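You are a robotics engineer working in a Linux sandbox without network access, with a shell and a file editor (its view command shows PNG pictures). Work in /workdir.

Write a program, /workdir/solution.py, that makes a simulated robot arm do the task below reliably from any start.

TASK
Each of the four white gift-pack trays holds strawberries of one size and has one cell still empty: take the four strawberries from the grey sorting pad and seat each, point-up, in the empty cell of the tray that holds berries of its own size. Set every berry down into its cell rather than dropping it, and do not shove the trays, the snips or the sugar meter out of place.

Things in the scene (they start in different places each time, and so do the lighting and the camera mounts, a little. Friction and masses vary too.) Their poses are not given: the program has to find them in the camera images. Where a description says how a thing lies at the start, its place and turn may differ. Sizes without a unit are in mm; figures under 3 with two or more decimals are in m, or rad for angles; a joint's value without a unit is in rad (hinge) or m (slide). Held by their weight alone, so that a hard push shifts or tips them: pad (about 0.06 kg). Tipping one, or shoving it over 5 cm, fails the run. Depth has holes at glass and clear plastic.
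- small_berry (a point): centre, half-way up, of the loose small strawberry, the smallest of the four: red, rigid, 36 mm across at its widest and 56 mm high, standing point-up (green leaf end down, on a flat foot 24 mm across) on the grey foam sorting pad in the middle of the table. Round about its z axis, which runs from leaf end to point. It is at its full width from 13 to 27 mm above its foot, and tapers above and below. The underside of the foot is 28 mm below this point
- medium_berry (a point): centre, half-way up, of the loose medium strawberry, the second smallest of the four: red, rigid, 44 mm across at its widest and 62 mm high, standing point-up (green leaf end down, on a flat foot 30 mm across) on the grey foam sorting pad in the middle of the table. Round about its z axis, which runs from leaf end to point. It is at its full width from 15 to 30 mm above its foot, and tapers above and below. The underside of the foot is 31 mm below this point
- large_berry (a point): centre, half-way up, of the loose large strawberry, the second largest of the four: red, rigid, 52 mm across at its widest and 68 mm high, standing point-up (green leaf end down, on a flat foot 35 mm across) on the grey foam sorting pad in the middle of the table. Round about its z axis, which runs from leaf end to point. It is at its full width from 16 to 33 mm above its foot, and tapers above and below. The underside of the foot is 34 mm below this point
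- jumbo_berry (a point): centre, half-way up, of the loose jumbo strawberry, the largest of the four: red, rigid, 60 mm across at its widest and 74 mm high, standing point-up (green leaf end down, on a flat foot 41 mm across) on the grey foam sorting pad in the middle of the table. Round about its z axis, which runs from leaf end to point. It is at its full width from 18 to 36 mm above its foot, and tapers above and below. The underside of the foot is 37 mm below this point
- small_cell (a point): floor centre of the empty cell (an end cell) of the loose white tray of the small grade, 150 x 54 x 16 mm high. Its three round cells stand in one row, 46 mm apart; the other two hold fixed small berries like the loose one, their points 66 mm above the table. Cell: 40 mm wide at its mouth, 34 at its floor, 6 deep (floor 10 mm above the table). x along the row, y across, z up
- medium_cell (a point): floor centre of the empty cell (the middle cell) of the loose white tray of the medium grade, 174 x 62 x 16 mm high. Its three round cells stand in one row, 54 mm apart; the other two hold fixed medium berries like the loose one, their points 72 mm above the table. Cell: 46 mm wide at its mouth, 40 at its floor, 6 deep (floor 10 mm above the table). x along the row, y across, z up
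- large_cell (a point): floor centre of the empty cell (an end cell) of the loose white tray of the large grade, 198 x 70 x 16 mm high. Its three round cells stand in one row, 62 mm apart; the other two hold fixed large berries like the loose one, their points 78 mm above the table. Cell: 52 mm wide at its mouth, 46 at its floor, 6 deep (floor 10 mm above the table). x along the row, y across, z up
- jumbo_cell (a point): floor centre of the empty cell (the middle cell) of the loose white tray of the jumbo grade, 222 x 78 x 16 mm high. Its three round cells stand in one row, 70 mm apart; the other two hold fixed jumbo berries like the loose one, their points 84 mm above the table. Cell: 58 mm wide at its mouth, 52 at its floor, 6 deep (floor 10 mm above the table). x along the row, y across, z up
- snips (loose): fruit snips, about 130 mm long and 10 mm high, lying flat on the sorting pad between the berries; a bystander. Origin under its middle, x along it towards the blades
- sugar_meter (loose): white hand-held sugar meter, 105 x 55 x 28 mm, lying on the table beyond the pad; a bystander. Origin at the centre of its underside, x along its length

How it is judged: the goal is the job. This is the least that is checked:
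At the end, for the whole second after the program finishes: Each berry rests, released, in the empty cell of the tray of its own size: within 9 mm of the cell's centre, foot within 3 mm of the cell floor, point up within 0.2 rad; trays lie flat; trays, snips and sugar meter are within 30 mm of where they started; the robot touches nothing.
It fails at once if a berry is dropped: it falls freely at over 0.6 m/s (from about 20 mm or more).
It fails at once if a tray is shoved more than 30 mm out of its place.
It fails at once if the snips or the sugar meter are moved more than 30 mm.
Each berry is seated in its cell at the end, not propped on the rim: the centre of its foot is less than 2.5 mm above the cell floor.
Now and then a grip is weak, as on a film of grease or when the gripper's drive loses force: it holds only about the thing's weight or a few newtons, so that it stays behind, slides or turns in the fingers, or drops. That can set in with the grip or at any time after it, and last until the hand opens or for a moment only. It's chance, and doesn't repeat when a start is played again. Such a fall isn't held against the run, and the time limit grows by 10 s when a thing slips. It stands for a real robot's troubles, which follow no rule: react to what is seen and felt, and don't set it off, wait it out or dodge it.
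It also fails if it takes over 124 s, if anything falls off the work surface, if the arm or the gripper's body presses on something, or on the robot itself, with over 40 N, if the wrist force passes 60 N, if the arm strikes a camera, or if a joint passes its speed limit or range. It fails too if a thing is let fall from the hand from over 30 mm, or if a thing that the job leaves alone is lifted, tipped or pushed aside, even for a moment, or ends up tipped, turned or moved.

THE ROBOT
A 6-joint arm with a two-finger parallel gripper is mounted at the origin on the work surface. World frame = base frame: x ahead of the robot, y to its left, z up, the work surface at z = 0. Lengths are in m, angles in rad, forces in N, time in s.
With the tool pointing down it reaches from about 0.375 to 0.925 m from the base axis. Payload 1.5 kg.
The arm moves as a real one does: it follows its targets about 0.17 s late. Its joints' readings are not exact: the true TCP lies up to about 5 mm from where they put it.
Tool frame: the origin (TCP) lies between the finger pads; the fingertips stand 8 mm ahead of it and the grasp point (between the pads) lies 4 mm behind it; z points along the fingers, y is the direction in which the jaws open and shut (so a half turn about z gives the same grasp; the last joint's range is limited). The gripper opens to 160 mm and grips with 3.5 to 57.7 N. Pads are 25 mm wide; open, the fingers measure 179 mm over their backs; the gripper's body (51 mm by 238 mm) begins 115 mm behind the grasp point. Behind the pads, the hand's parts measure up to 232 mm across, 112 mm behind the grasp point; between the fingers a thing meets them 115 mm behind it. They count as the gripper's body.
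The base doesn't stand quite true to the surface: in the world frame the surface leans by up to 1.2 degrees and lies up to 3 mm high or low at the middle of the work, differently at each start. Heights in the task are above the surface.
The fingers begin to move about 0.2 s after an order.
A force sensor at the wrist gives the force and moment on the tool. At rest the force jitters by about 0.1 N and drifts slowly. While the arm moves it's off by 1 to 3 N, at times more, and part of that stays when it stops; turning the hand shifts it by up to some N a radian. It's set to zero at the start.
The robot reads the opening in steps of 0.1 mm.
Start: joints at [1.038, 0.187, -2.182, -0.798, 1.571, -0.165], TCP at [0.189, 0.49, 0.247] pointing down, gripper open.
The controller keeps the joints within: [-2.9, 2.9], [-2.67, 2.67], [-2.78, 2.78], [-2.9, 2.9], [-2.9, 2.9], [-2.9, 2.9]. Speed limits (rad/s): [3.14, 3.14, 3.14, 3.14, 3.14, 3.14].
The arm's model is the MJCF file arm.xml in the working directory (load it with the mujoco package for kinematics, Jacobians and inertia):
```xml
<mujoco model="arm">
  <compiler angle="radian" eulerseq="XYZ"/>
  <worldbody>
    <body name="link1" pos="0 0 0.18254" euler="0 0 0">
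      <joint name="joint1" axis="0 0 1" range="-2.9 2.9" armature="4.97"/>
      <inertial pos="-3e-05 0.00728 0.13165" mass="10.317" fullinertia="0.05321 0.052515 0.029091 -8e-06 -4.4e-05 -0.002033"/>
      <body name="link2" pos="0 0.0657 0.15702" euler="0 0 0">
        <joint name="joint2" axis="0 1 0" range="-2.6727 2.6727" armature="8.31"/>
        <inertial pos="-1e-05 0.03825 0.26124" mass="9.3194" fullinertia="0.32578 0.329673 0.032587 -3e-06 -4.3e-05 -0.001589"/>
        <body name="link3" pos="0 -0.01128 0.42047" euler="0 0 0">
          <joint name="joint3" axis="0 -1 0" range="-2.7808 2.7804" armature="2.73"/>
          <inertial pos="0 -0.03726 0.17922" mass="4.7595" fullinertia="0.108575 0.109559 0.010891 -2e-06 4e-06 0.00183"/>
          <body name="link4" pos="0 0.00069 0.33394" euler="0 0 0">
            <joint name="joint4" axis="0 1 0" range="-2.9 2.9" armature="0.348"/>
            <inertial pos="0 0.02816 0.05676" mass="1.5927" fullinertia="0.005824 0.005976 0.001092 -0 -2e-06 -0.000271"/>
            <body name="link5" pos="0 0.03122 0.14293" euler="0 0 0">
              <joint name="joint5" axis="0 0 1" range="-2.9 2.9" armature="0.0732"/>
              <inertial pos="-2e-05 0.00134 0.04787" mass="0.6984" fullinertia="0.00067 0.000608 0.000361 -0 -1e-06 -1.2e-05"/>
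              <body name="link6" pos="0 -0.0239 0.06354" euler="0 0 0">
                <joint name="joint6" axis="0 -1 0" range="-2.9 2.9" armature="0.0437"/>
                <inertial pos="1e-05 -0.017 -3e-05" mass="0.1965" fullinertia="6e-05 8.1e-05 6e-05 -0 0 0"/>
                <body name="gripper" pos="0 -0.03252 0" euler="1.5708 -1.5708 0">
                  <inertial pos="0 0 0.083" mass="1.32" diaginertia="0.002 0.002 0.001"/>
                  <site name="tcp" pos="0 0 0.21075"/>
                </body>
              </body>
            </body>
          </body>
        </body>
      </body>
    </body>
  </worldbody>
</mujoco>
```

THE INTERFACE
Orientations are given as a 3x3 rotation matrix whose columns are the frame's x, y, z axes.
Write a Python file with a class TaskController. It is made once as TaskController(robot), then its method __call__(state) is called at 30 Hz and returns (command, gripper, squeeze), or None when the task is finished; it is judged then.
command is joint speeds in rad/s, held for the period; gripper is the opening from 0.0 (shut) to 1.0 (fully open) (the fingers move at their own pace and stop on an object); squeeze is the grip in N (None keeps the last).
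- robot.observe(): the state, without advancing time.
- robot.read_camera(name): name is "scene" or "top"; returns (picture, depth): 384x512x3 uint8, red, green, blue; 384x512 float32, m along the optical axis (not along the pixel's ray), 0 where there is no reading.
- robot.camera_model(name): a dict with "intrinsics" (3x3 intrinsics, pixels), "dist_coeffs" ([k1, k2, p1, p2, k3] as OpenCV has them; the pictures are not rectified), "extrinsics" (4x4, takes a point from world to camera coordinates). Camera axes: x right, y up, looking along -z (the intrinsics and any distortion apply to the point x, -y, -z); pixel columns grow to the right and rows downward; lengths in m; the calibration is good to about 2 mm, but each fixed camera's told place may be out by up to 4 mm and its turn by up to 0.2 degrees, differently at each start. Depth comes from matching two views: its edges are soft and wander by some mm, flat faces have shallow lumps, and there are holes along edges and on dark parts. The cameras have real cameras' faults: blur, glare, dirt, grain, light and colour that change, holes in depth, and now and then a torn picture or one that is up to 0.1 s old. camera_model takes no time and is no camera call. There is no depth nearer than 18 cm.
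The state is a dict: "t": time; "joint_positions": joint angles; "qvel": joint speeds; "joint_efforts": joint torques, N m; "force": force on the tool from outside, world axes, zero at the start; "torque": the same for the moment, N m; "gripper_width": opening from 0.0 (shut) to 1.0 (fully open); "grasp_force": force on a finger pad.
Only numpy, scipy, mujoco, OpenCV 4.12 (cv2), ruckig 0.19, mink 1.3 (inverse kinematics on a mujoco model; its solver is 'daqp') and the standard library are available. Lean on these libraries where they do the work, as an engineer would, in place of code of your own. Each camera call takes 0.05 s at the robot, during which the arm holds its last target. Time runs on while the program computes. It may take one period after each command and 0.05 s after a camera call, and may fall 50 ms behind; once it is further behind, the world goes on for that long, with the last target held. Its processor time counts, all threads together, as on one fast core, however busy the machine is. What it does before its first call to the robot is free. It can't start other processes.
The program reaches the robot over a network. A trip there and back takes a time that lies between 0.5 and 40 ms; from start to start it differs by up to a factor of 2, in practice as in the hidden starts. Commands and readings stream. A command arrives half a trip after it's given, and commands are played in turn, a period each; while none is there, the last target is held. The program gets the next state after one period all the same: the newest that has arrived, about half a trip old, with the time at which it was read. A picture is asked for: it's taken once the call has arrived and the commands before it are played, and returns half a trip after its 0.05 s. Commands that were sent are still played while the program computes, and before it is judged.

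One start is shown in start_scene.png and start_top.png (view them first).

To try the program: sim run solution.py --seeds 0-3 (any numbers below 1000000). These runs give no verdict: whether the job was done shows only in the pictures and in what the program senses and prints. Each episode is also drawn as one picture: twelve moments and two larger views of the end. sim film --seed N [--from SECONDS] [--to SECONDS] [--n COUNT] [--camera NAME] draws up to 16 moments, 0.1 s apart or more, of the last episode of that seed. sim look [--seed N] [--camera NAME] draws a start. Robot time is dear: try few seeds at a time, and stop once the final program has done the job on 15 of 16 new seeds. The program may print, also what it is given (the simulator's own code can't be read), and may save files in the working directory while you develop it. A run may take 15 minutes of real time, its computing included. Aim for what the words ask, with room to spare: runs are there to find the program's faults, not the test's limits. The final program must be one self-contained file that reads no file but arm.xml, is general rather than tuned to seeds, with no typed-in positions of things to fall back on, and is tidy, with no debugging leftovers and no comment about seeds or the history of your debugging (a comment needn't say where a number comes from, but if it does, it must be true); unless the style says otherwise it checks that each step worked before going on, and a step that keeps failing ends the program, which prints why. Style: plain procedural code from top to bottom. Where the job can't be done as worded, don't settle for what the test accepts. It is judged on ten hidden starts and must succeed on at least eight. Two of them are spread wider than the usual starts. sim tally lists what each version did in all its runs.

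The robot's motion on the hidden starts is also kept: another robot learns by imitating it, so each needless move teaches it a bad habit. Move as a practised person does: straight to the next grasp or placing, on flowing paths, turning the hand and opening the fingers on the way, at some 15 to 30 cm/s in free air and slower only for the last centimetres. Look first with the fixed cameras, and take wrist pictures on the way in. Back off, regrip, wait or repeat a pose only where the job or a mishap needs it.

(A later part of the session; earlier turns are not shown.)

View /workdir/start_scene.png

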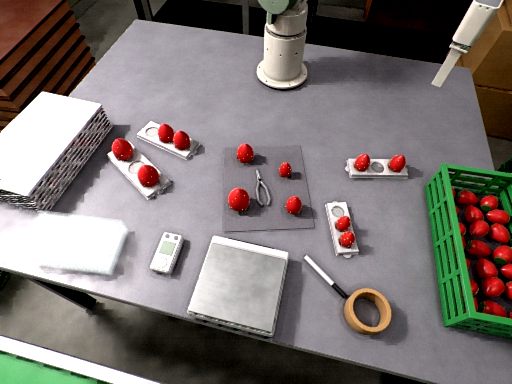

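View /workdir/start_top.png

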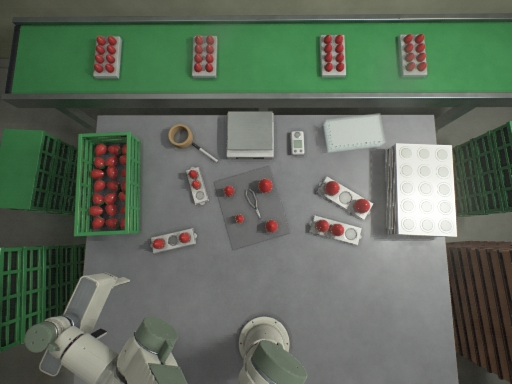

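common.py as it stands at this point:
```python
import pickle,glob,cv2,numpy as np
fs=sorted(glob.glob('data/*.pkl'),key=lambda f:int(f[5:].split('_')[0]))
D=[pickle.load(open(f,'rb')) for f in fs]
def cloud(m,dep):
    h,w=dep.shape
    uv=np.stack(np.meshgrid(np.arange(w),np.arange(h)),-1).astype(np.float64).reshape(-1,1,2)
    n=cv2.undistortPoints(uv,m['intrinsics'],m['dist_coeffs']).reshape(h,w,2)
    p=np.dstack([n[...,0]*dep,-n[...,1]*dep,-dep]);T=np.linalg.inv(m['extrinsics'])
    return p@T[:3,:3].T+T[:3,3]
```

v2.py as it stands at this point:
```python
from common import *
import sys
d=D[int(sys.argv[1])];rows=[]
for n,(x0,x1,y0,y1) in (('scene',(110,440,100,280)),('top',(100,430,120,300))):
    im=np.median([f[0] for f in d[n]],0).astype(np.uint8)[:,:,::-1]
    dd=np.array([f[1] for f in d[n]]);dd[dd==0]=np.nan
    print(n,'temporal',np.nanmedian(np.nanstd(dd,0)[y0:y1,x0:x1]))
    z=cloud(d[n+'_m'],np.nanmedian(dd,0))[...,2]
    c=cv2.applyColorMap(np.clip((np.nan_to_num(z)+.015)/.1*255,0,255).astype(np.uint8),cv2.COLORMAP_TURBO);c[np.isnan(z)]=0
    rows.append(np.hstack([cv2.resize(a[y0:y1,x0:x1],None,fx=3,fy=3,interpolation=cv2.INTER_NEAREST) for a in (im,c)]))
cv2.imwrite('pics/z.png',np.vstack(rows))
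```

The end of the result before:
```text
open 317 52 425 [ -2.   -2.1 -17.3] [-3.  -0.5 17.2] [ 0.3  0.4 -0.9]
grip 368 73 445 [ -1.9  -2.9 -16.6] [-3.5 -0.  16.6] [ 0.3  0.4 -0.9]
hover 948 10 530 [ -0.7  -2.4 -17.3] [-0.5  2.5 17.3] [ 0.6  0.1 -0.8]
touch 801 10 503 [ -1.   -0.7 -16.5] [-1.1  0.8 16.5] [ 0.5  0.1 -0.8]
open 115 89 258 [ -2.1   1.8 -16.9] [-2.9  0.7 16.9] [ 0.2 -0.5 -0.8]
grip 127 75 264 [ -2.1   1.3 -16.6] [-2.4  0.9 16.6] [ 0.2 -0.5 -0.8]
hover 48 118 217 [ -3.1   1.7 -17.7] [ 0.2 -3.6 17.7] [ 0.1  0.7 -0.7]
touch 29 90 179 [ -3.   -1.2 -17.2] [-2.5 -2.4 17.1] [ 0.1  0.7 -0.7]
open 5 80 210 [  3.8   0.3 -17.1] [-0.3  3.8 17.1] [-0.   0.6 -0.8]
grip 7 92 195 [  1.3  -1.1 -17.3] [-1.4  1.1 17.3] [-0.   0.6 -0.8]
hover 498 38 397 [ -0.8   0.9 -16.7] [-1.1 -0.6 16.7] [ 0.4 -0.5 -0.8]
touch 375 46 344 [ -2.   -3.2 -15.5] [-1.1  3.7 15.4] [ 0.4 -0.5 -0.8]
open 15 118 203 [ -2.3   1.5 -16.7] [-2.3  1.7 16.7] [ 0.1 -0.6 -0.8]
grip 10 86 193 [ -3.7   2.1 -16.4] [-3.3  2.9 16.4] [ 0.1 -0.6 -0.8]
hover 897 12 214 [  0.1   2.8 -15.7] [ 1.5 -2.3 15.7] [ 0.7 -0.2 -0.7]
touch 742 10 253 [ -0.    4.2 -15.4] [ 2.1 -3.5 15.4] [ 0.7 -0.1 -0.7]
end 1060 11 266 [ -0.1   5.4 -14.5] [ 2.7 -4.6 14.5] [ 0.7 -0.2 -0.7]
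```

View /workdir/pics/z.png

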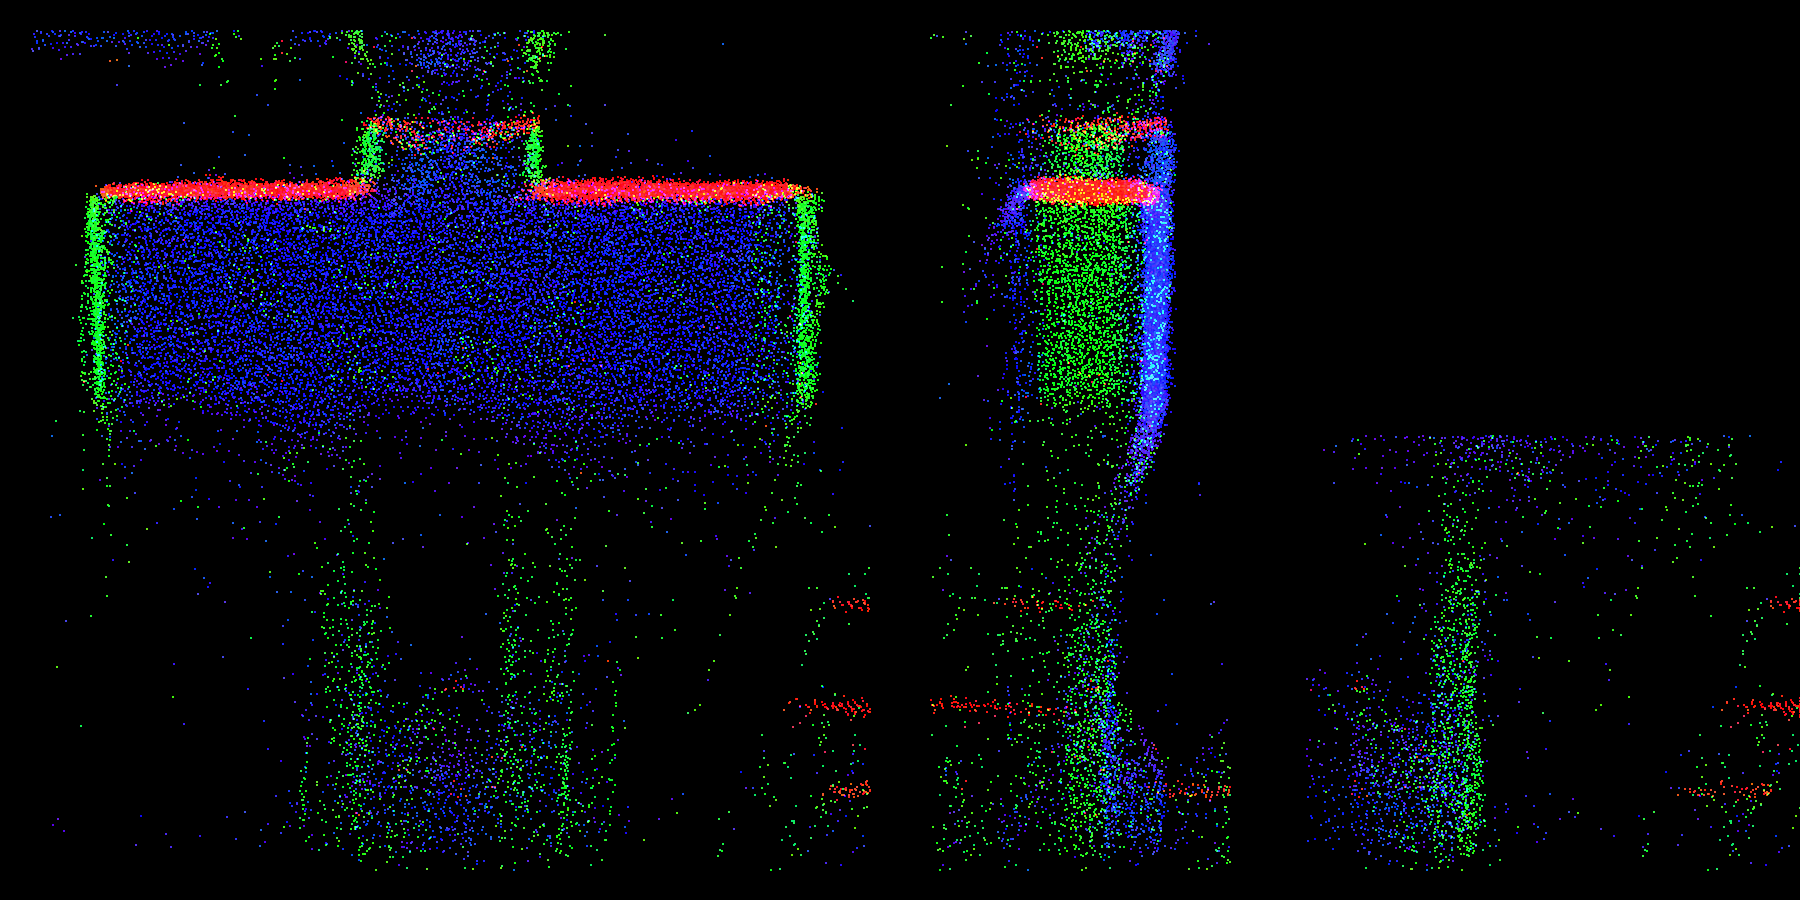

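```bash
cd /workdir; cat > solution.py <<'E'
"""Seat four strawberries, point up, each in the empty cell of the tray of its own size.

The berries are found by fitting their known shape to red outlines and depth in the two fixed
cameras; the two fixed berries of a tray give its empty cell. Each loose berry is carried to just
above its cell, lined up by one look, and lowered until the wrist feels the cell floor.
Positions are in the table frame: the base frame, levelled so that the surface is z = 0.
A hand pose is (x, y, z, yaw, pitch) of the TCP; pitch leans the hand about its jaw axis.
"""
from types import SimpleNamespace as Record

import cv2
import mink
import mujoco
import numpy as np
import ruckig
from scipy.spatial.transform import Rotation

# ---------------------------------------------------------------- the things

GRADES = [  # band: height above the foot at which the full width begins
    Record(name="small", width=0.036, height=0.056, band=0.013, spacing=0.046, end_cell=True),
    Record(name="medium", width=0.044, height=0.062, band=0.015, spacing=0.054, end_cell=False),
    Record(name="large", width=0.052, height=0.068, band=0.016, spacing=0.062, end_cell=True),
    Record(name="jumbo", width=0.060, height=0.074, band=0.018, spacing=0.070, end_cell=False),
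]
# A berry's side, foot to point: (share of the full radius, share of the height).
PROFILE = np.array([(0.675, 0.0), (0.88, 0.10), (1.0, 0.235), (1.0, 0.485),
                    (0.86, 0.65), (0.62, 0.80), (0.32, 0.93), (0.06, 1.0)])
CELL_FLOOR = 0.010
PAD_TOP = 0.003
UP = np.array([0.0, 0.0, 1.0])

# ---------------------------------------------------------------- the robot

PERIOD = 1 / 30
CAMERAS = ("scene", "top")
REACH = 0.95
FULL_OPENING = 0.160
SQUEEZE = 15.0
GRASP_GAP = 0.028  # opening beyond a berry's width, to take it
RELEASE_GAP = 0.016  # and to let it go
SPEED, ACCELERATION, JERK = 0.28, 0.9, 5.0
TURN_RADIUS = 0.2  # a radian of turn takes as long as this much travel
BLEND_STEPS = 15  # periods by which the legs of a move overlap
HOVER = 0.028  # height of the foot over the cell floor for the lining-up look
TOUCH_FORCE = 2.5
BUMP_FORCE = 9.0
TRIES = 5

# How far a fit may move a berry: standard deviations of (x, y, z, turn about x, y, z).
STANDING = (0.02, 0.02, 1e-4, 1e-4, 1e-4, 1e-4)
STANDING_ANY_HEIGHT = (0.02, 0.02, 0.003, 1e-4, 1e-4, 1e-4)
SETTLED = (0.01, 0.01, 0.002, 0.2, 0.2, 0.2)
FALLEN = (0.02, 0.02, 0.006, 0.6, 0.6, 0.6)
HELD = (0.008, 0.008, 0.002, 1e-4, 1e-4, 1e-4)
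SLIPPED = (0.012, 0.008, 0.012, 1e-4, 0.6, 1e-4)


class Failure(Exception):
    """A step that cannot be made to work; it ends the program."""


# ---------------------------------------------------------------- shapes

def length(v):
    return np.linalg.norm(v, axis=-1)


def unit(v):
    return v / np.maximum(length(v), 1e-12)[..., None]


def transform(matrix, points):
    return points @ matrix[:3, :3].T + matrix[:3, 3]


def new_berry(grade, centre, axis=UP):
    return Record(grade=grade, centre=np.array(centre, float), axis=np.array(axis, float), lost=False)


def standing_berry(grade, spot, floor):
    return new_berry(grade, (spot[0], spot[1], floor + grade.height / 2))


def foot(berry):
    return berry.centre - berry.axis * berry.grade.height / 2


def outline(grade):
    """The profile as (radius, height above the centre)."""
    return (PROFILE - (0.0, 0.5)) * (grade.width / 2, grade.height)


def shell(berry, scale=1.0):
    """Points spread over the berry's surface."""
    across = unit(np.cross(berry.axis, np.eye(3)[np.argmin(abs(berry.axis))]))
    turns = np.linspace(0, 2 * np.pi, 16, endpoint=False)[:, None]
    ring = np.cos(turns) * across + np.sin(turns) * np.cross(berry.axis, across)
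    return berry.centre + scale * np.vstack([r * ring + z * berry.axis for r, z in outline(berry.grade)])


def ray_gaps(berry, eye, rays):
    """How far each ray passes outside the berry, with the normal and the lever where it comes nearest."""
    offset = eye - berry.centre
    outward = unit(offset - rays * (rays @ offset)[:, None])
    turns = np.linspace(-0.8, 0.8, 13)[:, None, None]
    normals = np.cos(turns) * outward + np.sin(turns) * np.cross(rays, outward)
    along = normals @ berry.axis
    shape = outline(berry.grade)
    support = np.sqrt(np.maximum(1 - along**2, 0))[..., None] * shape[:, 0] + along[..., None] * shape[:, 1]
    gaps = normals @ offset - support.max(-1)
    best = gaps.argmax(0), np.arange(len(rays))
    ring = shape[support[best].argmax(-1)]
    lever = ring[:, :1] * unit(normals[best] - along[best][:, None] * berry.axis) + ring[:, 1:] * berry.axis
    return gaps[best], normals[best], lever


def point_gaps(berry, points):
    """How far each point lies outside the berry, with the normal and the lever there."""
    lever = points - berry.centre
    along = lever @ berry.axis
    radial = lever - along[:, None] * berry.axis
    shape = outline(berry.grade)
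    faces = np.vstack([unit(np.diff(shape, axis=0)[:, ::-1] * (1, -1)), (0, 1), (0, -1)])
    gaps = np.c_[length(radial), along] @ faces.T - (faces * np.vstack([shape, shape[:1]])).sum(1)
    face = faces[gaps.argmax(1)]
    return gaps.max(1), face[:, :1] * unit(radial) + face[:, 1:] * berry.axis, lever


def pose_matrix(pose):
    matrix = np.eye(4)
    matrix[:3, :3] = Rotation.from_euler("ZYX", (pose[3], pose[4], np.pi)).as_matrix()
    matrix[:3, 3] = pose[:3]
    return matrix


def hand_boxes(opening):
    """Centres and half sizes, in the tool frame, of the two fingers, the body and the wrist."""
    y = opening / 2 + 0.0055
    centres = np.array([(0, y, -0.055), (0, -y, -0.055), (0, 0, -0.163), (0, 0, -0.31)])
    halves = np.array([(0.0125, 0.0055, 0.063)] * 2 + [(0.0255, 0.119, 0.047), (0.045, 0.045, 0.10)])
    return centres, halves


def hand_clearance(pose, opening, points):
    matrix = pose_matrix(pose)
    centres, halves = hand_boxes(opening)
    outside = abs(((points - matrix[:3, 3]) @ matrix[:3, :3])[:, None] - centres) - halves
    return (length(np.maximum(outside, 0)) + np.minimum(outside.max(-1), 0)).min(initial=1.0)


def behind_hand(hand, eye, points):
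    """Which of the points the hand hides, or nearly hides, from the eye."""
    if hand is None:
        return np.zeros(len(points), bool)
    to_tool = np.linalg.inv(hand.matrix)
    start = transform(to_tool, eye)
    ways = (transform(to_tool, points) - start)[:, None] + 1e-12
    centres, halves = hand_boxes(hand.opening)
    low, high = ((centres + side * (halves + 0.004) - start) / ways for side in (-1, 1))
    enter, leave = np.minimum(low, high).max(-1), np.maximum(low, high).min(-1)
    return ((enter < leave) & (enter < 1)).any(1)


# ---------------------------------------------------------------- pictures

def open_camera(robot, name):
    model = robot.camera_model(name)
    pixels = np.dstack(np.meshgrid(np.arange(512.0), np.arange(384.0))).reshape(-1, 1, 2)
    flat = cv2.undistortPoints(pixels, model["intrinsics"], model["dist_coeffs"]).reshape(384, 512, 2)
    rays = np.dstack([flat[..., 0], -flat[..., 1], -np.ones((384, 512))]).astype(np.float32)
    return Record(name=name, model=model, rays=rays, pose=np.linalg.inv(model["extrinsics"]), gain=None, swell=0.0)


def take_picture(robot, camera, steady):
    """A picture and its depth; a steady one is merged from three, against grain and tears."""
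    if not steady:
        return robot.read_camera(camera.name)
    (a, b, c), depths = zip(*[robot.read_camera(camera.name) for _ in range(3)])
    median = np.maximum(np.minimum(a, b), np.minimum(np.maximum(a, b), c))
    readings = np.maximum(np.count_nonzero(depths, axis=0), 1)
    return median, (np.sum(depths, axis=0) / readings).astype(np.float32)


def depth_points(camera, depth):
    return cv2.transform(camera.rays * depth[..., None], camera.pose[:3].astype(np.float32))


def in_reach(points):
    return (points[..., 0] > 0.1) & (np.hypot(points[..., 0], points[..., 1]) < REACH)


def level_camera(camera, picture, depth):
    """Refer the camera to the table's plane and colour. Returns the table frame in the base frame."""
    points, colours = depth_points(camera, depth)[::3, ::3], picture[::3, ::3]
    near = in_reach(points) & (abs(points[..., 2]) < 0.03)
    points, colours = points[near].astype(float), colours[near]
    design = np.c_[points[:, :2], np.ones(len(points))]
    on_table = np.ones(len(points), bool)
    for band in (0.012, 0.008, 0.005, 0.004, 0.004, 0.004):
        plane = np.linalg.lstsq(design[on_table], points[on_table, 2], rcond=None)[0]
        on_table = abs(design @ plane - points[:, 2]) < band
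    grey = np.median(colours[on_table], axis=0) + 1.0
    camera.gain = (grey.mean() / grey).astype(np.float32)
    table = np.eye(4)
    table[:3, :3] = Rotation.from_rotvec((plane[1], -plane[0], 0)).as_matrix()
    table[2, 3] = plane[2]
    camera.pose = np.linalg.inv(table) @ camera.pose
    return table


def make_view(camera, picture, depth, hand=None):
    """What a picture holds: its red mask, the rays along the mask's edge, and red and other depth points."""
    red, green, blue = cv2.split(cv2.GaussianBlur(picture * camera.gain, (3, 3), 0.5))
    excess = red + np.minimum(green, blue) - 2 * np.maximum(green, blue)
    surely_red = (cv2.blur(excess, (3, 3)) > 0.15 * (cv2.blur(red, (3, 3)) + 30)).astype(np.uint8)
    strength = excess / np.sqrt(red + 10)
    level = strength / np.maximum(cv2.dilate(cv2.blur(strength, (3, 3)), np.ones((7, 7))), 1e-3) - 0.3
    mask = ((level > 0) & (cv2.dilate(surely_red, np.ones((3, 3))) > 0)).astype(np.uint8)
    for contour in cv2.findContours(mask, cv2.RETR_LIST, cv2.CHAIN_APPROX_SIMPLE)[0]:
        if 0 < cv2.contourArea(contour, oriented=True) < 30:  # a hole left by a pip or a highlight
            cv2.drawContours(mask, [contour], 0, 1, cv2.FILLED)
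    edges = []
    for dv, du in ((0, 1), (1, 0)):
        v, u = np.nonzero(mask[:384 - dv, :512 - du] != mask[dv:, du:])
        crossing = level[v, u] * level[v + dv, u + du] < 0
        v, u = v[crossing], u[crossing]
        share = (level[v, u] / (level[v, u] - level[v + dv, u + du]))[:, None]
        edges.append((1 - share) * camera.rays[v, u] + share * camera.rays[v + dv, u + du])
    points = depth_points(camera, depth)
    inside = cv2.erode(mask, cv2.getStructuringElement(cv2.MORPH_CROSS, (3, 3))) > 0
    return Record(camera=camera, hand=hand, eye=camera.pose[:3, 3], mask=mask, points=points, has_depth=depth > 0,
                  edges=unit(np.vstack(edges) @ camera.pose[:3, :3].T), skin=points[inside & (depth > 0)])


def plain_points(view):
    """The depth points that are well clear of anything red."""
    return view.points[view.has_depth & (cv2.dilate(view.mask, np.ones((7, 7))) == 0)]


def is_red(view, points):
    local = transform(np.linalg.inv(view.camera.pose), points) * (1, -1, -1)
    model = view.camera.model
    pixels = cv2.projectPoints(local, np.zeros(3), np.zeros(3), model["intrinsics"], model["dist_coeffs"])[0]
    u, v = np.clip(np.round(pixels[:, 0]), 0, (511, 383)).astype(int).T
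    return view.mask[v, u] > 0


# ---------------------------------------------------------------- fitting a berry

def evidence(berry, view, neighbours):
    """The edge rays and depth points of a view that belong to this berry."""
    reach = berry.grade.height / 2 + 0.015
    rays = view.edges[length(np.cross(view.edges, berry.centre - view.eye)) < reach]
    rays = rays[~behind_hand(view.hand, view.eye, view.eye + rays * (length(berry.centre - view.eye) + 0.005))]
    skin = view.skin[length(view.skin - berry.centre) < reach]
    skin = skin[~behind_hand(view.hand, view.eye, skin)]
    for other in neighbours:
        own = np.clip(abs(ray_gaps(berry, view.eye, rays)[0]), 0.003, 0.012)
        rays = rays[ray_gaps(other, view.eye, rays)[0] > own]
        skin = skin[point_gaps(other, skin)[0] > point_gaps(berry, skin)[0]]
    return rays, skin


def coverage(berry, views, neighbours):
    """The share of the berry in sight in the best view, and how much of what is in sight is red."""
    points = shell(berry, 0.85)
    in_sight, red = [], []
    for view in views:
        free = ~behind_hand(view.hand, view.eye, points)
        for other in neighbours:
            if length(other.centre - view.eye) < length(berry.centre - view.eye):
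                free &= ray_gaps(other, view.eye, unit(points - view.eye))[0] > 0
        in_sight.append(free.mean())
        red.append((free & is_red(view, points)).mean())
    best = int(np.argmax(red if max(red) > 0.3 else in_sight))
    return in_sight[best], red[best] / max(in_sight[best], 1e-6)


def fit_berry(guess, views, others, freedom, frame=np.eye(3), size_freedom=0.0006):
    """Robust least squares of a berry's pose, and of how much each view swells its outline."""
    berry = new_berry(guess.grade, guess.centre, guess.axis)
    neighbours = [o for o in others if not o.lost and length(o.centre - berry.centre) < 0.115]
    prior = np.diag(1 / np.square(list(freedom) + [size_freedom] * len(views)))
    for part in (slice(0, 3), slice(3, 6)):
        prior[part, part] = frame @ prior[part, part] @ frame.T
    moved = np.zeros(len(prior))
    for step, tolerance in enumerate((0.006, 0.004, 0.003, 0.002, 0.002, 0.002)):
        if step in (0, 3):
            found = [evidence(berry, view, neighbours) for view in views]
        stiffness, pull, misses, weight_sum = prior.copy(), -prior @ moved, 0.0, 0.0
        for k, (view, (rays, skin)) in enumerate(zip(views, found)):
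            swell = np.eye(len(views))[k]
            for (gaps, normals, levers), swells, noise, scale in (
                    (ray_gaps(berry, view.eye, rays), swell, 0.003, tolerance),
                    (point_gaps(berry, skin), 0 * swell, 0.02, 2.5 * tolerance)):
                gaps = gaps - swells[k] * (view.camera.swell + moved[6 + k])
                rows = np.hstack([normals, np.cross(levers, normals), np.tile(swells, (len(gaps), 1))])
                weights = 1 / (1 + (gaps / scale) ** 2) / noise**2
                stiffness += rows.T @ (rows * weights[:, None])
                pull += rows.T @ (weights * gaps)
                misses += np.log1p((gaps / scale) ** 2).sum() / noise
                weight_sum += len(gaps) / noise
        change = np.linalg.solve(stiffness, pull)
        moved += change
        berry.centre = berry.centre + change[:3]
        berry.axis = Rotation.from_rotvec(change[3:6]).apply(berry.axis)
    berry.swell = moved[6:]
    berry.in_sight, redness = coverage(berry, views, neighbours)
    berry.misfit = misses / max(weight_sum, 1.0) + 3 * (1 - redness)
    return berry


def all_but(berries, berry):
    return [b for b in berries if b is not berry]


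def red_peaks(world, views):
    """The tops of the red things on the open table, each with the red points around it."""
    skin = np.vstack([view.skin for view in views])
    skin = skin[in_reach(skin) & (skin[:, 2] > 0.015) & (skin[:, 2] < 0.095)]
    skin = skin[~world.stores[grid_index(skin)]]
    skin = skin[np.argsort(-skin[:, 2])]
    peaks, unclaimed = [], np.ones(len(skin), bool)
    while unclaimed.any():
        top = skin[unclaimed][0]
        from_top = length(skin[:, :2] - top[:2])
        spot = skin[(from_top < 0.02) & (skin[:, 2] >= top[2] - 0.02), :2].mean(0)
        around = length(skin[:, :2] - spot) < 0.028
        if (around & unclaimed).sum() > 15 and skin[from_top < 0.012, 2].max() <= top[2]:
            peaks.append(np.r_[spot, top[2]])
        unclaimed &= ~around & (from_top > 0.01)
    return peaks


# ---------------------------------------------------------------- the first look

GRID_STEP, GRID_SHAPE = 0.005, (240, 400)


def grid_index(points):
    index = (points[:, :2] / GRID_STEP + (0, GRID_SHAPE[1] / 2)).astype(int)
    return tuple(np.clip(index, 0, np.subtract(GRID_SHAPE, 1)).T)


def map_clutter(world, views):
    """Everything on the table but berries, as points, and the area of the crate and the tray stack."""
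    heights = np.zeros(GRID_SHAPE, np.float32)
    for view, least in zip(views, (0.007, 0.012)):
        points = plain_points(view)
        points = points[(points[:, 0] > 0.2) & (points[:, 2] > least) & (points[:, 2] < 0.16)]
        np.maximum.at(heights, grid_index(points), points[:, 2])
    i, j = np.nonzero(heights)
    world.clutter = np.c_[(i + 0.5) * GRID_STEP, (j + 0.5 - GRID_SHAPE[1] / 2) * GRID_STEP, heights[i, j]]
    tall = cv2.morphologyEx((heights > 0.095).astype(np.uint8), cv2.MORPH_CLOSE, np.ones((5, 5)))
    stores = np.zeros_like(tall)
    for contour in cv2.findContours(tall, cv2.RETR_EXTERNAL, cv2.CHAIN_APPROX_SIMPLE)[0]:
        if cv2.contourArea(cv2.convexHull(contour)) * GRID_STEP**2 > 0.02:
            cv2.fillConvexPoly(stores, cv2.convexHull(contour), 1)
    world.stores = stores > 0


def grade_berries(berries, views):
    """Fit each berry upright and give it the grade that its outline's size says."""
    for k, berry in enumerate(berries):
        start = standing_berry(berry.grade, berry.centre, (CELL_FLOOR + PAD_TOP) / 2)
        fit = fit_berry(start, views, all_but(berries, berry), STANDING_ANY_HEIGHT, size_freedom=0.004)
        fit.width = fit.grade.width + 2 * fit.swell.mean()
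        fit.grade = min(GRADES, key=lambda grade: abs(grade.width - fit.width))
        berries[k] = fit


def align_cameras(cameras, views, berries):
    """Shift, turn and scale each camera half way to the other, so that they agree on the berries."""
    fits = [[fit_berry(b, [view], all_but(berries, b), STANDING, size_freedom=0.004) for b in berries] for view in views]
    spots = np.array([[complex(*fit.centre[:2]) for fit in row] for row in fits])
    for camera, row, seen in zip(cameras, fits, spots):
        camera.swell = float(np.median([fit.swell[0] for fit in row]))
        design, wanted, weights = np.c_[seen, np.ones(len(seen))], spots.mean(0), np.ones(len(seen))
        for _ in range(4):
            turn, shift = np.linalg.lstsq(design * weights[:, None], wanted * weights, rcond=None)[0]
            weights = 1 / np.hypot(1, abs(design @ (turn, shift) - wanted) / 0.0007)
        correction = np.eye(4)
        correction[:2] = (turn.real, -turn.imag, 0, shift.real), (turn.imag, turn.real, 0, shift.imag)
        camera.pose = correction @ camera.pose


def cell_of(tray):
    """Floor centre of the empty cell. In a tray with an empty end cell, fixed[1] is the middle berry."""
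    a, b = (berry.centre[:2] for berry in tray.fixed)
    beyond = 1.5 * tray.grade.spacing if tray.grade.end_cell else 0.0
    return np.r_[(a + b) / 2 + beyond * unit(b - a), CELL_FLOOR]


def find_tray(grade, trio, ground):
    """Tell a grade's two fixed berries from its loose one, by their spacing and the tray under the empty cell."""
    trays = []
    for a, b, loose in ((0, 1, 2), (1, 0, 2), (0, 2, 1), (2, 0, 1), (1, 2, 0), (2, 1, 0)):
        tray = Record(grade=grade, fixed=[trio[a], trio[b]], berry=trio[loose], status="empty", tries=0)
        spacing = length(trio[a].centre[:2] - trio[b].centre[:2]) / (1 if grade.end_cell else 2)
        if abs(spacing - grade.spacing) < 0.007:
            heights = ground[length(ground[:, :2] - cell_of(tray)[:2]) < grade.spacing / 2, 2]
            off_tray = np.minimum(abs(heights - 0.013), 0.012).mean() if len(heights) > 5 else 0.007
            trays.append((off_tray + 0.5 * abs(spacing - grade.spacing), tray))
    if not trays:
        raise Failure(f"no {grade.name} tray found")
    return min(trays, key=lambda scored: scored[0])[1]


def survey(world):
    """Calibrate the cameras on the table, and find the berries, the trays and the clutter."""
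    world.cameras = cameras = [open_camera(world.robot, name) for name in CAMERAS]
    shots = [take_picture(world.robot, camera, steady=True) for camera in cameras]
    world.table = np.mean([level_camera(camera, *shot) for camera, shot in zip(cameras, shots)], axis=0)
    views = [make_view(camera, *shot) for camera, shot in zip(cameras, shots)]
    map_clutter(world, views)
    berries = [standing_berry(min(GRADES, key=lambda grade: abs(grade.height + 0.005 - peak[2])), peak, CELL_FLOOR)
               for peak in red_peaks(world, views) if peak[2] > 0.045]
    if len(berries) < 3 * len(GRADES):
        raise Failure(f"only {len(berries)} berries found")
    grade_berries(berries, views[:1])
    align_cameras(cameras, views, berries)
    views = [make_view(camera, *shot) for camera, shot in zip(cameras, shots)]
    grade_berries(berries, views)
    berries = sorted(berries, key=lambda berry: berry.misfit)[:3 * len(GRADES)]
    berries.sort(key=lambda berry: berry.width)
    ground = np.vstack([plain_points(view) for view in views])
    world.trays = [find_tray(grade, berries[3 * k:3 * k + 3], ground) for k, grade in enumerate(GRADES)]
    world.berries = berries
    for tray in world.trays:
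        for berry, floor in zip(tray.fixed + [tray.berry], (CELL_FLOOR, CELL_FLOOR, PAD_TOP)):
            fit = fit_berry(standing_berry(tray.grade, berry.centre, floor), views, all_but(berries, berry), STANDING)
            if fit.misfit > 1.5:
                raise Failure(f"a {tray.grade.name} berry does not look like one")
            berry.grade, berry.centre, berry.axis = fit.grade, fit.centre, fit.axis


# ---------------------------------------------------------------- later looks

def look(world, cameras, steady):
    shots = [take_picture(world.robot, camera, steady) for camera in cameras]
    world.state = world.robot.observe()
    hand = Record(matrix=measured_hand(world), opening=measured_opening(world))
    return [make_view(camera, *shot, hand) for camera, shot in zip(cameras, shots)]


def refit(world, berry, views, freedom):
    """Follow a berry that may have moved a little. Says whether it is "there", "hidden" or "gone"."""
    fit = fit_berry(berry, views, all_but(world.berries, berry), freedom)
    if fit.in_sight < 0.4:
        return "hidden"
    if fit.misfit > 0.9:
        return "gone"
    berry.centre, berry.axis = fit.centre, fit.axis
    return "there"


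def is_seated(tray):
    offset = foot(tray.berry) - cell_of(tray)
    return length(offset[:2]) < 0.0075 and offset[2] < 0.004 and tray.berry.axis[2] > np.cos(0.18)


def inspect(world, tray, views):
    """Check a berry that was set into its cell: the tray's status becomes "seated" or "empty", if it is in sight."""
    for berry in tray.fixed:
        refit(world, berry, views, STANDING)
    result = refit(world, tray.berry, views, SETTLED)
    if result != "hidden":
        tray.status = "seated" if result == "there" and is_seated(tray) else "doubtful"


def find_fallen(world, berry, views):
    """The best fit, in any attitude, to the red that no other berry accounts for; None if there is none."""
    others = [b for b in all_but(world.berries, berry) if not b.lost]
    spare = []
    for view in views:
        skin = view.skin[in_reach(view.skin)]
        for other in others:
            skin = skin[point_gaps(other, skin)[0] > 0.007]
        spare.append(Record(skin=skin))
    skin = np.vstack([view.skin for view in spare])
    fits = []
    for peak in red_peaks(world, spare):
        middle = skin[length(skin - peak) < 0.045].mean(0) - UP * berry.grade.width / 3
        axes = [UP] + [(np.cos(turn), np.sin(turn), 0) for turn in np.arange(6) * np.pi / 3]
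        fits += [fit_berry(new_berry(berry.grade, middle, axis), views, others, FALLEN) for axis in axes]
    best = min(fits, key=lambda fit: fit.misfit, default=None)
    if best is None:
        return None
    best = fit_berry(best, views, others, FALLEN)
    return best if best.misfit < 0.8 and best.in_sight > 0.65 else None


def held_berry(world, berry, matrix):
    """Where the berry is, with the hand at the given place."""
    return new_berry(berry.grade, transform(matrix, world.grip.centre), matrix[:3, :3] @ world.grip.axis)


def note_grip(world, berry, matrix):
    world.grip = new_berry(berry.grade, transform(np.linalg.inv(matrix), berry.centre), berry.axis @ matrix[:3, :3])


def sight_held(world, berry):
    """Measure how the berry sits in the hand; this also takes out the offset between arm and camera."""
    others = all_but(world.berries, berry)
    for steady in (False, True):
        views = look(world, world.cameras[:1], steady)
        matrix = views[0].hand.matrix
        guess = held_berry(world, berry, matrix)
        fit = fit_berry(guess, views, others, HELD)
        if fit.misfit < 0.5:
            break
    else:
        turned = [new_berry(berry.grade, guess.centre, Rotation.from_rotvec(angle * matrix[:3, 1]).apply(guess.axis))
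                  for angle in np.arange(8) * np.pi / 4]
        slipped = min((fit_berry(t, views, others, SLIPPED, matrix[:3, :3]) for t in turned), key=lambda f: f.misfit)
        fit = slipped if slipped.misfit < fit.misfit - 0.2 else fit
    if fit.in_sight > 0.15 and fit.misfit < 1.2:
        note_grip(world, fit, matrix)


# ---------------------------------------------------------------- the arm

def measured_hand(world):
    world.arm.update(world.state["joint_positions"])
    return np.linalg.inv(world.table) @ world.arm.get_transform_frame_to_world("tcp", "site").as_matrix()


def measured_opening(world):
    return world.state["gripper_width"] * FULL_OPENING


def joints_for(world, pose, start, rounds):
    world.task.set_target(mink.SE3.from_matrix(world.table @ pose_matrix(pose)))
    world.arm.update(start)
    for _ in range(rounds):
        world.arm.integrate_inplace(mink.solve_ik(world.arm, [world.task], 1.0, "daqp", damping=1e-6, limits=[]), 1.0)
    return world.arm.q.copy()


def can_reach(world, pose):
    """Whether the arm gets there from where it is, with its joints inside their ranges."""
    joints = world.joints
    for share in np.linspace(0.2, 1, 5):
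        joints = joints_for(world, world.pose + share * (pose - world.pose), joints, 2)
        if (abs(joints) > world.arm.model.jnt_range[:, 1] - 0.12).any() or joints[2] > -0.3:
            return False
    return length(world.task.compute_error(world.arm)) < 0.002


def step(world, pose):
    """Command one period of motion to the pose."""
    speeds = (joints_for(world, pose, world.joints, 2) - world.joints) / PERIOD
    speeds /= max(1.0, abs(speeds).max() / 2.4)
    world.joints = world.joints + speeds * PERIOD
    world.stride, world.pose = pose - world.pose, np.array(pose)
    yield speeds, world.opening / FULL_OPENING, SQUEEZE


def hold_until(world, done, seconds):
    for _ in range(round(seconds / PERIOD)):
        if done():
            return True
        yield from step(world, world.pose)
    return done()


def come_to_rest(world):
    yield from hold_until(world, lambda: abs(world.state["qvel"]).max() < 0.04, 0.6)


def leg(change, speed):
    """A jerk-limited move by `change`, as its strides period by period."""
    distance = max(length(change[:3]), TURN_RADIUS * length(change[3:]))
    if distance < 1e-4:
        return change[None]
    limits, trajectory = ruckig.InputParameter(1), ruckig.Trajectory(1)
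    limits.target_position, limits.max_velocity = [distance], [speed]
    limits.max_acceleration, limits.max_jerk = [ACCELERATION], [JERK]
    ruckig.Ruckig(1).calculate(limits, trajectory)
    times = np.linspace(0, trajectory.duration, int(trajectory.duration / PERIOD) + 2)
    return np.diff([trajectory.at_time(t)[0][0] for t in times])[:, None] / distance * change


def travel_height(world, goal, berry, hang):
    """The TCP height that clears everything on the way, with something hanging so far below it."""
    points = np.vstack([world.clutter] + [shell(b) for b in world.berries if b is not berry and not b.lost])
    way = goal[:2] - world.pose[:2]
    share = np.clip((points[:, :2] - world.pose[:2]) @ way / max(way @ way, 1e-9), 0, 1)
    aside = length(points[:, :2] - world.pose[:2] - share[:, None] * way)
    lean = max(abs(goal[4]), abs(world.pose[4]))
    under_fingers = points[aside < 0.07, 2].max(initial=0.03) + hang
    under_body = points[aside < 0.135 + 0.16 * np.sin(lean), 2].max(initial=0) - 0.116 * np.cos(lean) + 0.026 * np.sin(lean)
    return max(under_fingers, under_body) + 0.02


def glide(world, goal, height, opening=None, last_speed=SPEED, stop=lambda: False):
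    """Up to the height, across, and down to the goal, in one flowing move. False if it was cut short.

    The fingers go to `opening` once the hand is up.
    """
    raised, above = world.pose.copy(), np.array(goal)
    raised[2], above[2] = max(height, raised[2]), max(height, above[2])
    up, across, down = leg(raised - world.pose, SPEED), leg(above - raised, SPEED), leg(goal - above, last_speed)
    blend = min(BLEND_STEPS, len(across) // 2)
    across_at = max(len(up) - blend, 0)
    down_at = across_at + len(across) - min(blend, len(down))
    strides = np.zeros((max(len(up), down_at + len(down)), 5))
    for start, part in ((0, up), (across_at, across), (down_at, down)):
        strides[start:start + len(part)] += part
    for k, stride in enumerate(strides):
        if opening is not None and k >= len(up) - 6:
            world.opening = opening
        if k <= down_at:
            free_force = world.state["force"][2]
        if world.state["force"][2] - free_force > BUMP_FORCE:
            yield from ease_off(world, 0.002)
            return False
        if stop():
            for slowing in np.linspace(1, 0, 8)[1:, None] * world.stride:
                yield from step(world, world.pose + slowing)
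            return False
        yield from step(world, world.pose + stride)
    return True


def ease_off(world, lift):
    """Bring the target, which runs ahead of the hand, back up to the hand's height plus `lift`."""
    back = max(measured_hand(world)[2, 3] + lift - world.pose[2], 0.0)
    count = 2 + int(back / 0.008)
    for _ in range(count):
        yield from step(world, world.pose + (0, 0, back / count, 0, 0))


def lower_until_touch(world, goal, stop):
    """Sink on to the goal, slowly at the end, until the wrist feels support. False if none came."""
    start, free_force = world.pose.copy(), world.state["force"][2]
    sag = measured_hand(world)[2, 3] - start[2]
    pose, k = start.copy(), 0
    while pose[2] > goal[2] - 0.02 and not stop():
        if world.state["force"][2] - free_force > TOUCH_FORCE:
            world.touch = measured_hand(world)
            yield from ease_off(world, -sag - 0.0005)
            return True
        k += 1
        speed = min(np.clip(6 * (pose[2] - goal[2] - 0.003), 0.014, 0.07), 0.012 * k)
        share = 0.5 - 0.5 * np.cos(np.pi * min(k / 10, 1))
        pose = np.r_[start[:2] + share * (goal - start)[:2], pose[2] - speed * PERIOD, start[3:]]
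        yield from step(world, pose)
    return False


# ---------------------------------------------------------------- choosing hand poses

def yaw_choices(spot):
    """Yaws over the range that the last joint allows at this spot."""
    return np.arctan2(spot[1], spot[0]) + np.arange(-2.7, 2.55, 0.15)


def crowding(world, berry, poses, opening):
    """For each pose: a cost for coming near other things, and the least clearance."""
    shells = [shell(b) for b in all_but(world.berries, berry) if not b.lost]
    costs, least = np.zeros(len(poses)), np.ones(len(poses))
    for points, wanted in ((np.vstack(shells), 0.016), (world.clutter, 0.020)):
        aside = length(points[:, :2] - poses[0][:2])
        points = points[(aside < 0.075) | ((aside < 0.25) & (points[:, 2] > 0.05))]
        gaps = np.array([hand_clearance(pose, opening, points) for pose in poses])
        costs += 4 * np.maximum(1 - gaps / wanted, 0) ** 2
        least = np.minimum(least, gaps)
    return costs, least


def cheapest(world, poses, costs):
    """The cheapest pose that the arm can reach, or None."""
    return next((poses[k] for k in np.argsort(costs) if np.isfinite(costs[k]) and can_reach(world, poses[k])), None)


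def seat_options(world, tray, grip):
    """Hand poses that stand a berry, held like this, in the cell, and their costs."""
    cell = cell_of(tray)
    pitch = np.arctan2(-grip.axis[0], -grip.axis[2])
    poses = np.array([(0, 0, 0, yaw, pitch) for yaw in yaw_choices(cell)])
    for pose in poses:
        pose[:3] = cell - transform(pose_matrix(pose), foot(grip))
    costs, least = crowding(world, tray.berry, poses, tray.grade.width + RELEASE_GAP)
    # The scene camera sees the berry only if the jaws do not point at it.
    to_camera = world.cameras[0].pose[:2, 3] - cell[:2]
    facing = abs(np.cos(poses[:, 3] - np.arctan2(to_camera[1], to_camera[0])))
    costs += 6 * np.maximum(0.75 - facing, 0)
    return poses, np.where(least > -0.003, costs, np.inf)


def plan_seat(world, tray):
    poses, costs = seat_options(world, tray, world.grip)
    return cheapest(world, poses, costs + 0.4 * abs(poses[:, 3] - world.pose[3]))


def plan_grasp(world, tray):
    """A hand pose on the berry's full width. A fallen berry is taken with the hand leaning half its tilt."""
    berry, grade = tray.berry, tray.grade
    poses, costs = [], []
    for yaw in yaw_choices(berry.centre):
        skew = abs(berry.axis @ (-np.sin(yaw), np.cos(yaw), 0))
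        tilt = np.arctan2(berry.axis @ (np.cos(yaw), np.sin(yaw), 0), berry.axis[2])
        leaning = abs(tilt) > 0.4
        pitch = np.clip(tilt / 2, -0.9, 0.9) if leaning else 0.0
        pad_centre = foot(berry) + berry.axis * (grade.band + (0.016 if leaning else 0.013))
        for lift in (0.0, 0.004, 0.008) if leaning else (0.0,):
            pose = np.r_[pad_centre + lift * UP, yaw, pitch]
            pose[:3] += 0.004 * pose_matrix(pose)[:3, 2]
            tip_height = pose[2] - 0.008 * np.cos(pitch) - 0.0125 * abs(np.sin(pitch))
            if skew < 0.3:
                poses.append(pose)
                costs.append(4 * skew + 60 * lift + 400 * max(0.009 - tip_height, 0))
    poses = np.array(poses)
    costs = np.array(costs) + crowding(world, berry, poses, grade.width + GRASP_GAP)[0]
    seats, seat_costs = seat_options(world, tray, new_berry(grade, (0, 0, grade.band + 0.009 - grade.height / 2), -UP))
    onward = (np.minimum(seat_costs, 99) + 0.4 * abs(seats[:, 3] - poses[:, 3:4])).min(1)
    pose = cheapest(world, poses, costs + onward + 0.4 * abs(poses[:, 3] - world.pose[3]))
    if pose is None:
        raise Failure(f"the {grade.name} berry is out of reach")
    return pose


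# ---------------------------------------------------------------- the steps of the job

def rise(world, height, berry=None):
    """Straight up, and the hand upright, out of the cameras' way."""
    goal = np.r_[world.pose[:2], max(world.pose[2], height), world.pose[3], 0.0]
    yield from glide(world, goal, min(goal[2], travel_height(world, goal, berry, 0.06)))


def step_aside(world):
    """Back towards the base and up, where the hand hides nothing on the table from the scene camera."""
    bearing = np.arctan2(world.pose[1], world.pose[0])
    goal = np.array([0.38 * np.cos(bearing), 0.38 * np.sin(bearing), 0.3, world.pose[3], 0.0])
    yield from glide(world, goal, travel_height(world, goal, None, 0.03))


def let_go(world):
    held = measured_opening(world)
    world.opening = max(held, world.grip.grade.width) + RELEASE_GAP
    if not (yield from hold_until(world, lambda: measured_opening(world) > held + 0.005, 1.5)):
        raise Failure("the gripper does not open")


def search(world, berry):
    """After a mishap: find the berry once it lies still, and see whether anything else has moved."""
    yield from rise(world, 0.17)
    last, misses = None, 0
    for _ in range(20):
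        yield from come_to_rest(world)
        views = look(world, world.cameras, steady=True)
        for tray in world.trays:
            for fixed in tray.fixed:
                refit(world, fixed, views, STANDING)
            if not tray.berry.lost and refit(world, tray.berry, views[:1], SETTLED) == "gone":
                tray.berry.lost, tray.status = True, "empty"
        fit = find_fallen(world, berry, views)
        if fit is None:
            misses += 1
            if misses == 2:
                yield from step_aside(world)
            if misses > 5:
                break
        elif length(fit.centre - (berry if last is None else last).centre) < 0.002 + 0.002 * (last is None):
            berry.centre, berry.axis, berry.lost = fit.centre, fit.axis, False
            return
        last = fit
    raise Failure(f"the {berry.grade.name} berry cannot be found at rest")


def pick(world, tray):
    """Take the tray's loose berry. False if the fingers did not get a firm hold of it."""
    berry, grade = tray.berry, tray.grade
    goal = plan_grasp(world, tray)
    height = max(travel_height(world, goal, None, 0.02), goal[2] + 0.05)
    if not (yield from glide(world, goal, height, grade.width + GRASP_GAP, SPEED if goal[4] == 0 else 0.06)):
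        return False
    world.opening = 0.0
    yield from step(world, world.pose)
    unchecked = [t for t in world.trays if t.status == "unchecked"]
    if unchecked:  # the fingers take a moment to close: time to check the berries set down before
        views = look(world, world.cameras[:1], steady=False)
        for earlier in unchecked:
            inspect(world, earlier, views)
    firm = yield from hold_until(world, lambda: world.state["grasp_force"] > 0.7 * SQUEEZE, 1.0)
    note_grip(world, berry, measured_hand(world))
    world.grip.centre[1] = 0.0  # the pads centre the berry and square it up
    world.grip.axis = unit(world.grip.axis * (1, 0, 1))
    if firm and abs(measured_opening(world) - grade.width) < 0.005:
        return True
    yield from let_go(world)
    return False


def hang_of(world):
    """How far below the TCP the held berry can reach."""
    if world.grip.axis[2] < -0.98:
        return shell(world.grip)[:, 2].max()
    return length(shell(world.grip)[:, ::2]).max()


def put_back(world, tray, dropped):
    """Set a berry that sits badly in the hand down where it was taken from."""
    goal = np.r_[tray.berry.centre[:2], shell(world.grip)[:, 2].max() + PAD_TOP, world.grasp_yaw, 0.0]
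    height = travel_height(world, goal, tray.berry, hang_of(world))
    yield from glide(world, goal + (0, 0, HOVER, 0, 0), height, stop=dropped)
    yield from come_to_rest(world)
    if (yield from lower_until_touch(world, goal, dropped)):
        yield from let_go(world)
    elif not dropped():
        raise Failure(f"the {tray.grade.name} berry cannot be set down")


def seat(world, tray):
    """Carry the held berry to its cell, line it up, set it down and let go. False if it is not there."""
    berry, cell = tray.berry, cell_of(tray)
    world.grasp_yaw = world.pose[3]

    def dropped():
        return measured_opening(world) < 0.55 * tray.grade.width

    goal = None
    for _ in range(3):
        if goal is None:
            goal = plan_seat(world, tray)
            if goal is None:
                break
            height = travel_height(world, goal, berry, hang_of(world))
        else:
            height = 0.0
        yield from glide(world, goal + (0, 0, HOVER, 0, 0), height, stop=dropped)
        yield from come_to_rest(world)
        if not dropped():
            sight_held(world, berry)
        if dropped():
            return False
        held = held_berry(world, berry, measured_hand(world))
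        if held.axis[2] < np.cos(0.12):
            goal = None
            continue
        goal = world.pose + np.r_[cell - foot(held), 0, 0]
        if (yield from lower_until_touch(world, goal, dropped)):
            held = held_berry(world, berry, world.touch)
            if foot(held)[2] < CELL_FLOOR + 0.005:
                yield from let_go(world)
                berry.centre, berry.axis = cell + UP * tray.grade.height / 2, UP
                return True
        if dropped():
            return False
    yield from put_back(world, tray, dropped)
    return False


def final_check(world):
    """Withdraw, and look at every berry that is not yet known to be seated."""
    yield from rise(world, 0.17)
    for _ in range(2):
        yield from come_to_rest(world)
        views = look(world, world.cameras[:1], steady=True)
        for tray in world.trays:
            if tray.status != "seated":
                tray.status = "unchecked"
                inspect(world, tray, views)
        if all(tray.status != "unchecked" for tray in world.trays):
            break
        yield from step_aside(world)
    for tray in world.trays:
        if tray.status != "seated":
            tray.status, tray.berry.lost = "empty", True


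def pack(world):
    for tries_left in (2, 1, 0):
        try:
            survey(world)
            break
        except Failure:
            if not tries_left:
                raise
    matrix = measured_hand(world)
    world.joints = np.array(world.state["joint_positions"])
    world.pose = np.r_[matrix[:3, 3], np.arctan2(matrix[1, 0], matrix[0, 0]), 0.0]
    while any(tray.status != "seated" for tray in world.trays):
        empty = [tray for tray in world.trays if tray.status == "empty"]
        if not empty:
            yield from final_check(world)
            continue
        tray = min(empty, key=lambda t: (not t.berry.lost, length(t.berry.centre[:2] - world.pose[:2])))
        if tray.berry.lost:
            yield from search(world, tray.berry)
            if is_seated(tray):
                tray.status = "seated"
                continue
        tray.tries += 1
        if tray.tries > TRIES:
            raise Failure(f"the {tray.grade.name} berry is not seated after {TRIES} tries")
        if (yield from pick(world, tray)) and (yield from seat(world, tray)):
            tray.status = "unchecked"
        else:
            print(f"{world.state['t']:.1f} s: the {tray.grade.name} berry did not reach its cell; looking for it")
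            tray.berry.lost = True
    print("all four berries are seated")


class TaskController:
    def __init__(self, robot):
        self.world = Record(robot=robot, arm=mink.Configuration(mujoco.MjModel.from_xml_path("arm.xml")),
                            task=mink.FrameTask("tcp", "site", position_cost=1.0, orientation_cost=1.0),
                            opening=FULL_OPENING)
        self.commands = pack(self.world)

    def __call__(self, state):
        self.world.state = state
        try:
            return next(self.commands, None)
        except Failure as reason:
            print(f"stopped: {reason}")
            return None
E
cat > t4.py <<'E'
from common import D
import solution as S,numpy as np,time,cv2
np.set_printoptions(precision=1,suppress=True,linewidth=200)
class R:
    def __init__(s,d,o):s.d=d;s.k={'scene':o,'top':o}
    def camera_model(s,n):return s.d[n+'_m']
    def read_camera(s,n):s.k[n]+=1;return s.d[n][s.k[n]-1]
ims=[]
for k,d in enumerate(D):
  C=[]
  for o in(0,3):
    w=S.Record(robot=R(d,o));t=time.process_time();S.survey(w);t=time.process_time()-t
    C.append(np.array([[S.cell_of(t),t.berry.centre] for t in w.trays]))
  print(k,round(t,2),'rep',round(abs(C[0]-C[1]).max()*1000,1),np.array([b.width for b in w.berries])*1000,np.array([S.length(t.fixed[0].centre-t.fixed[1].centre) for t in w.trays])*1000,round(max(b.misfit for b in w.berries),2),np.array([c.swell*1000 for c in w.cameras]))
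  im=d['scene'][0][0][:,:,::-1].copy();c=w.cameras[0]
  def pr(P):return cv2.projectPoints(S.transform(np.linalg.inv(c.pose),P)*(1,-1,-1),np.zeros(3),np.zeros(3),c.model['intrinsics'],c.model['dist_coeffs'])[0][:,0]
  im=cv2.resize(im,None,fx=2,fy=2)
  for p in pr(w.clutter):cv2.circle(im,tuple((p*2+.5).astype(int)),0,(255,100,0))
  for t in w.trays:
    a,b=(pr(np.array([S.cell_of(t),t.berry.centre]))*2+.5).astype(int);cv2.line(im,tuple(a),tuple(b),(0,255,0),2)
  ims.append(im[180:560,160:920])
cv2.imwrite('pics/z.png',np.vstack([np.hstack(ims[i:i+3]) for i in range(0,12,3)]))
for d in D:
  for n in('scene','top'):
    I=np.array([cv2.blur(f[0][...,1],(3,3)) for f in d[n]]).astype(float);print((abs(I-np.median(I,0))>25).mean((1,2))*100,end='')
  print()
E
OMP_NUM_THREADS=1 python t4.py
```

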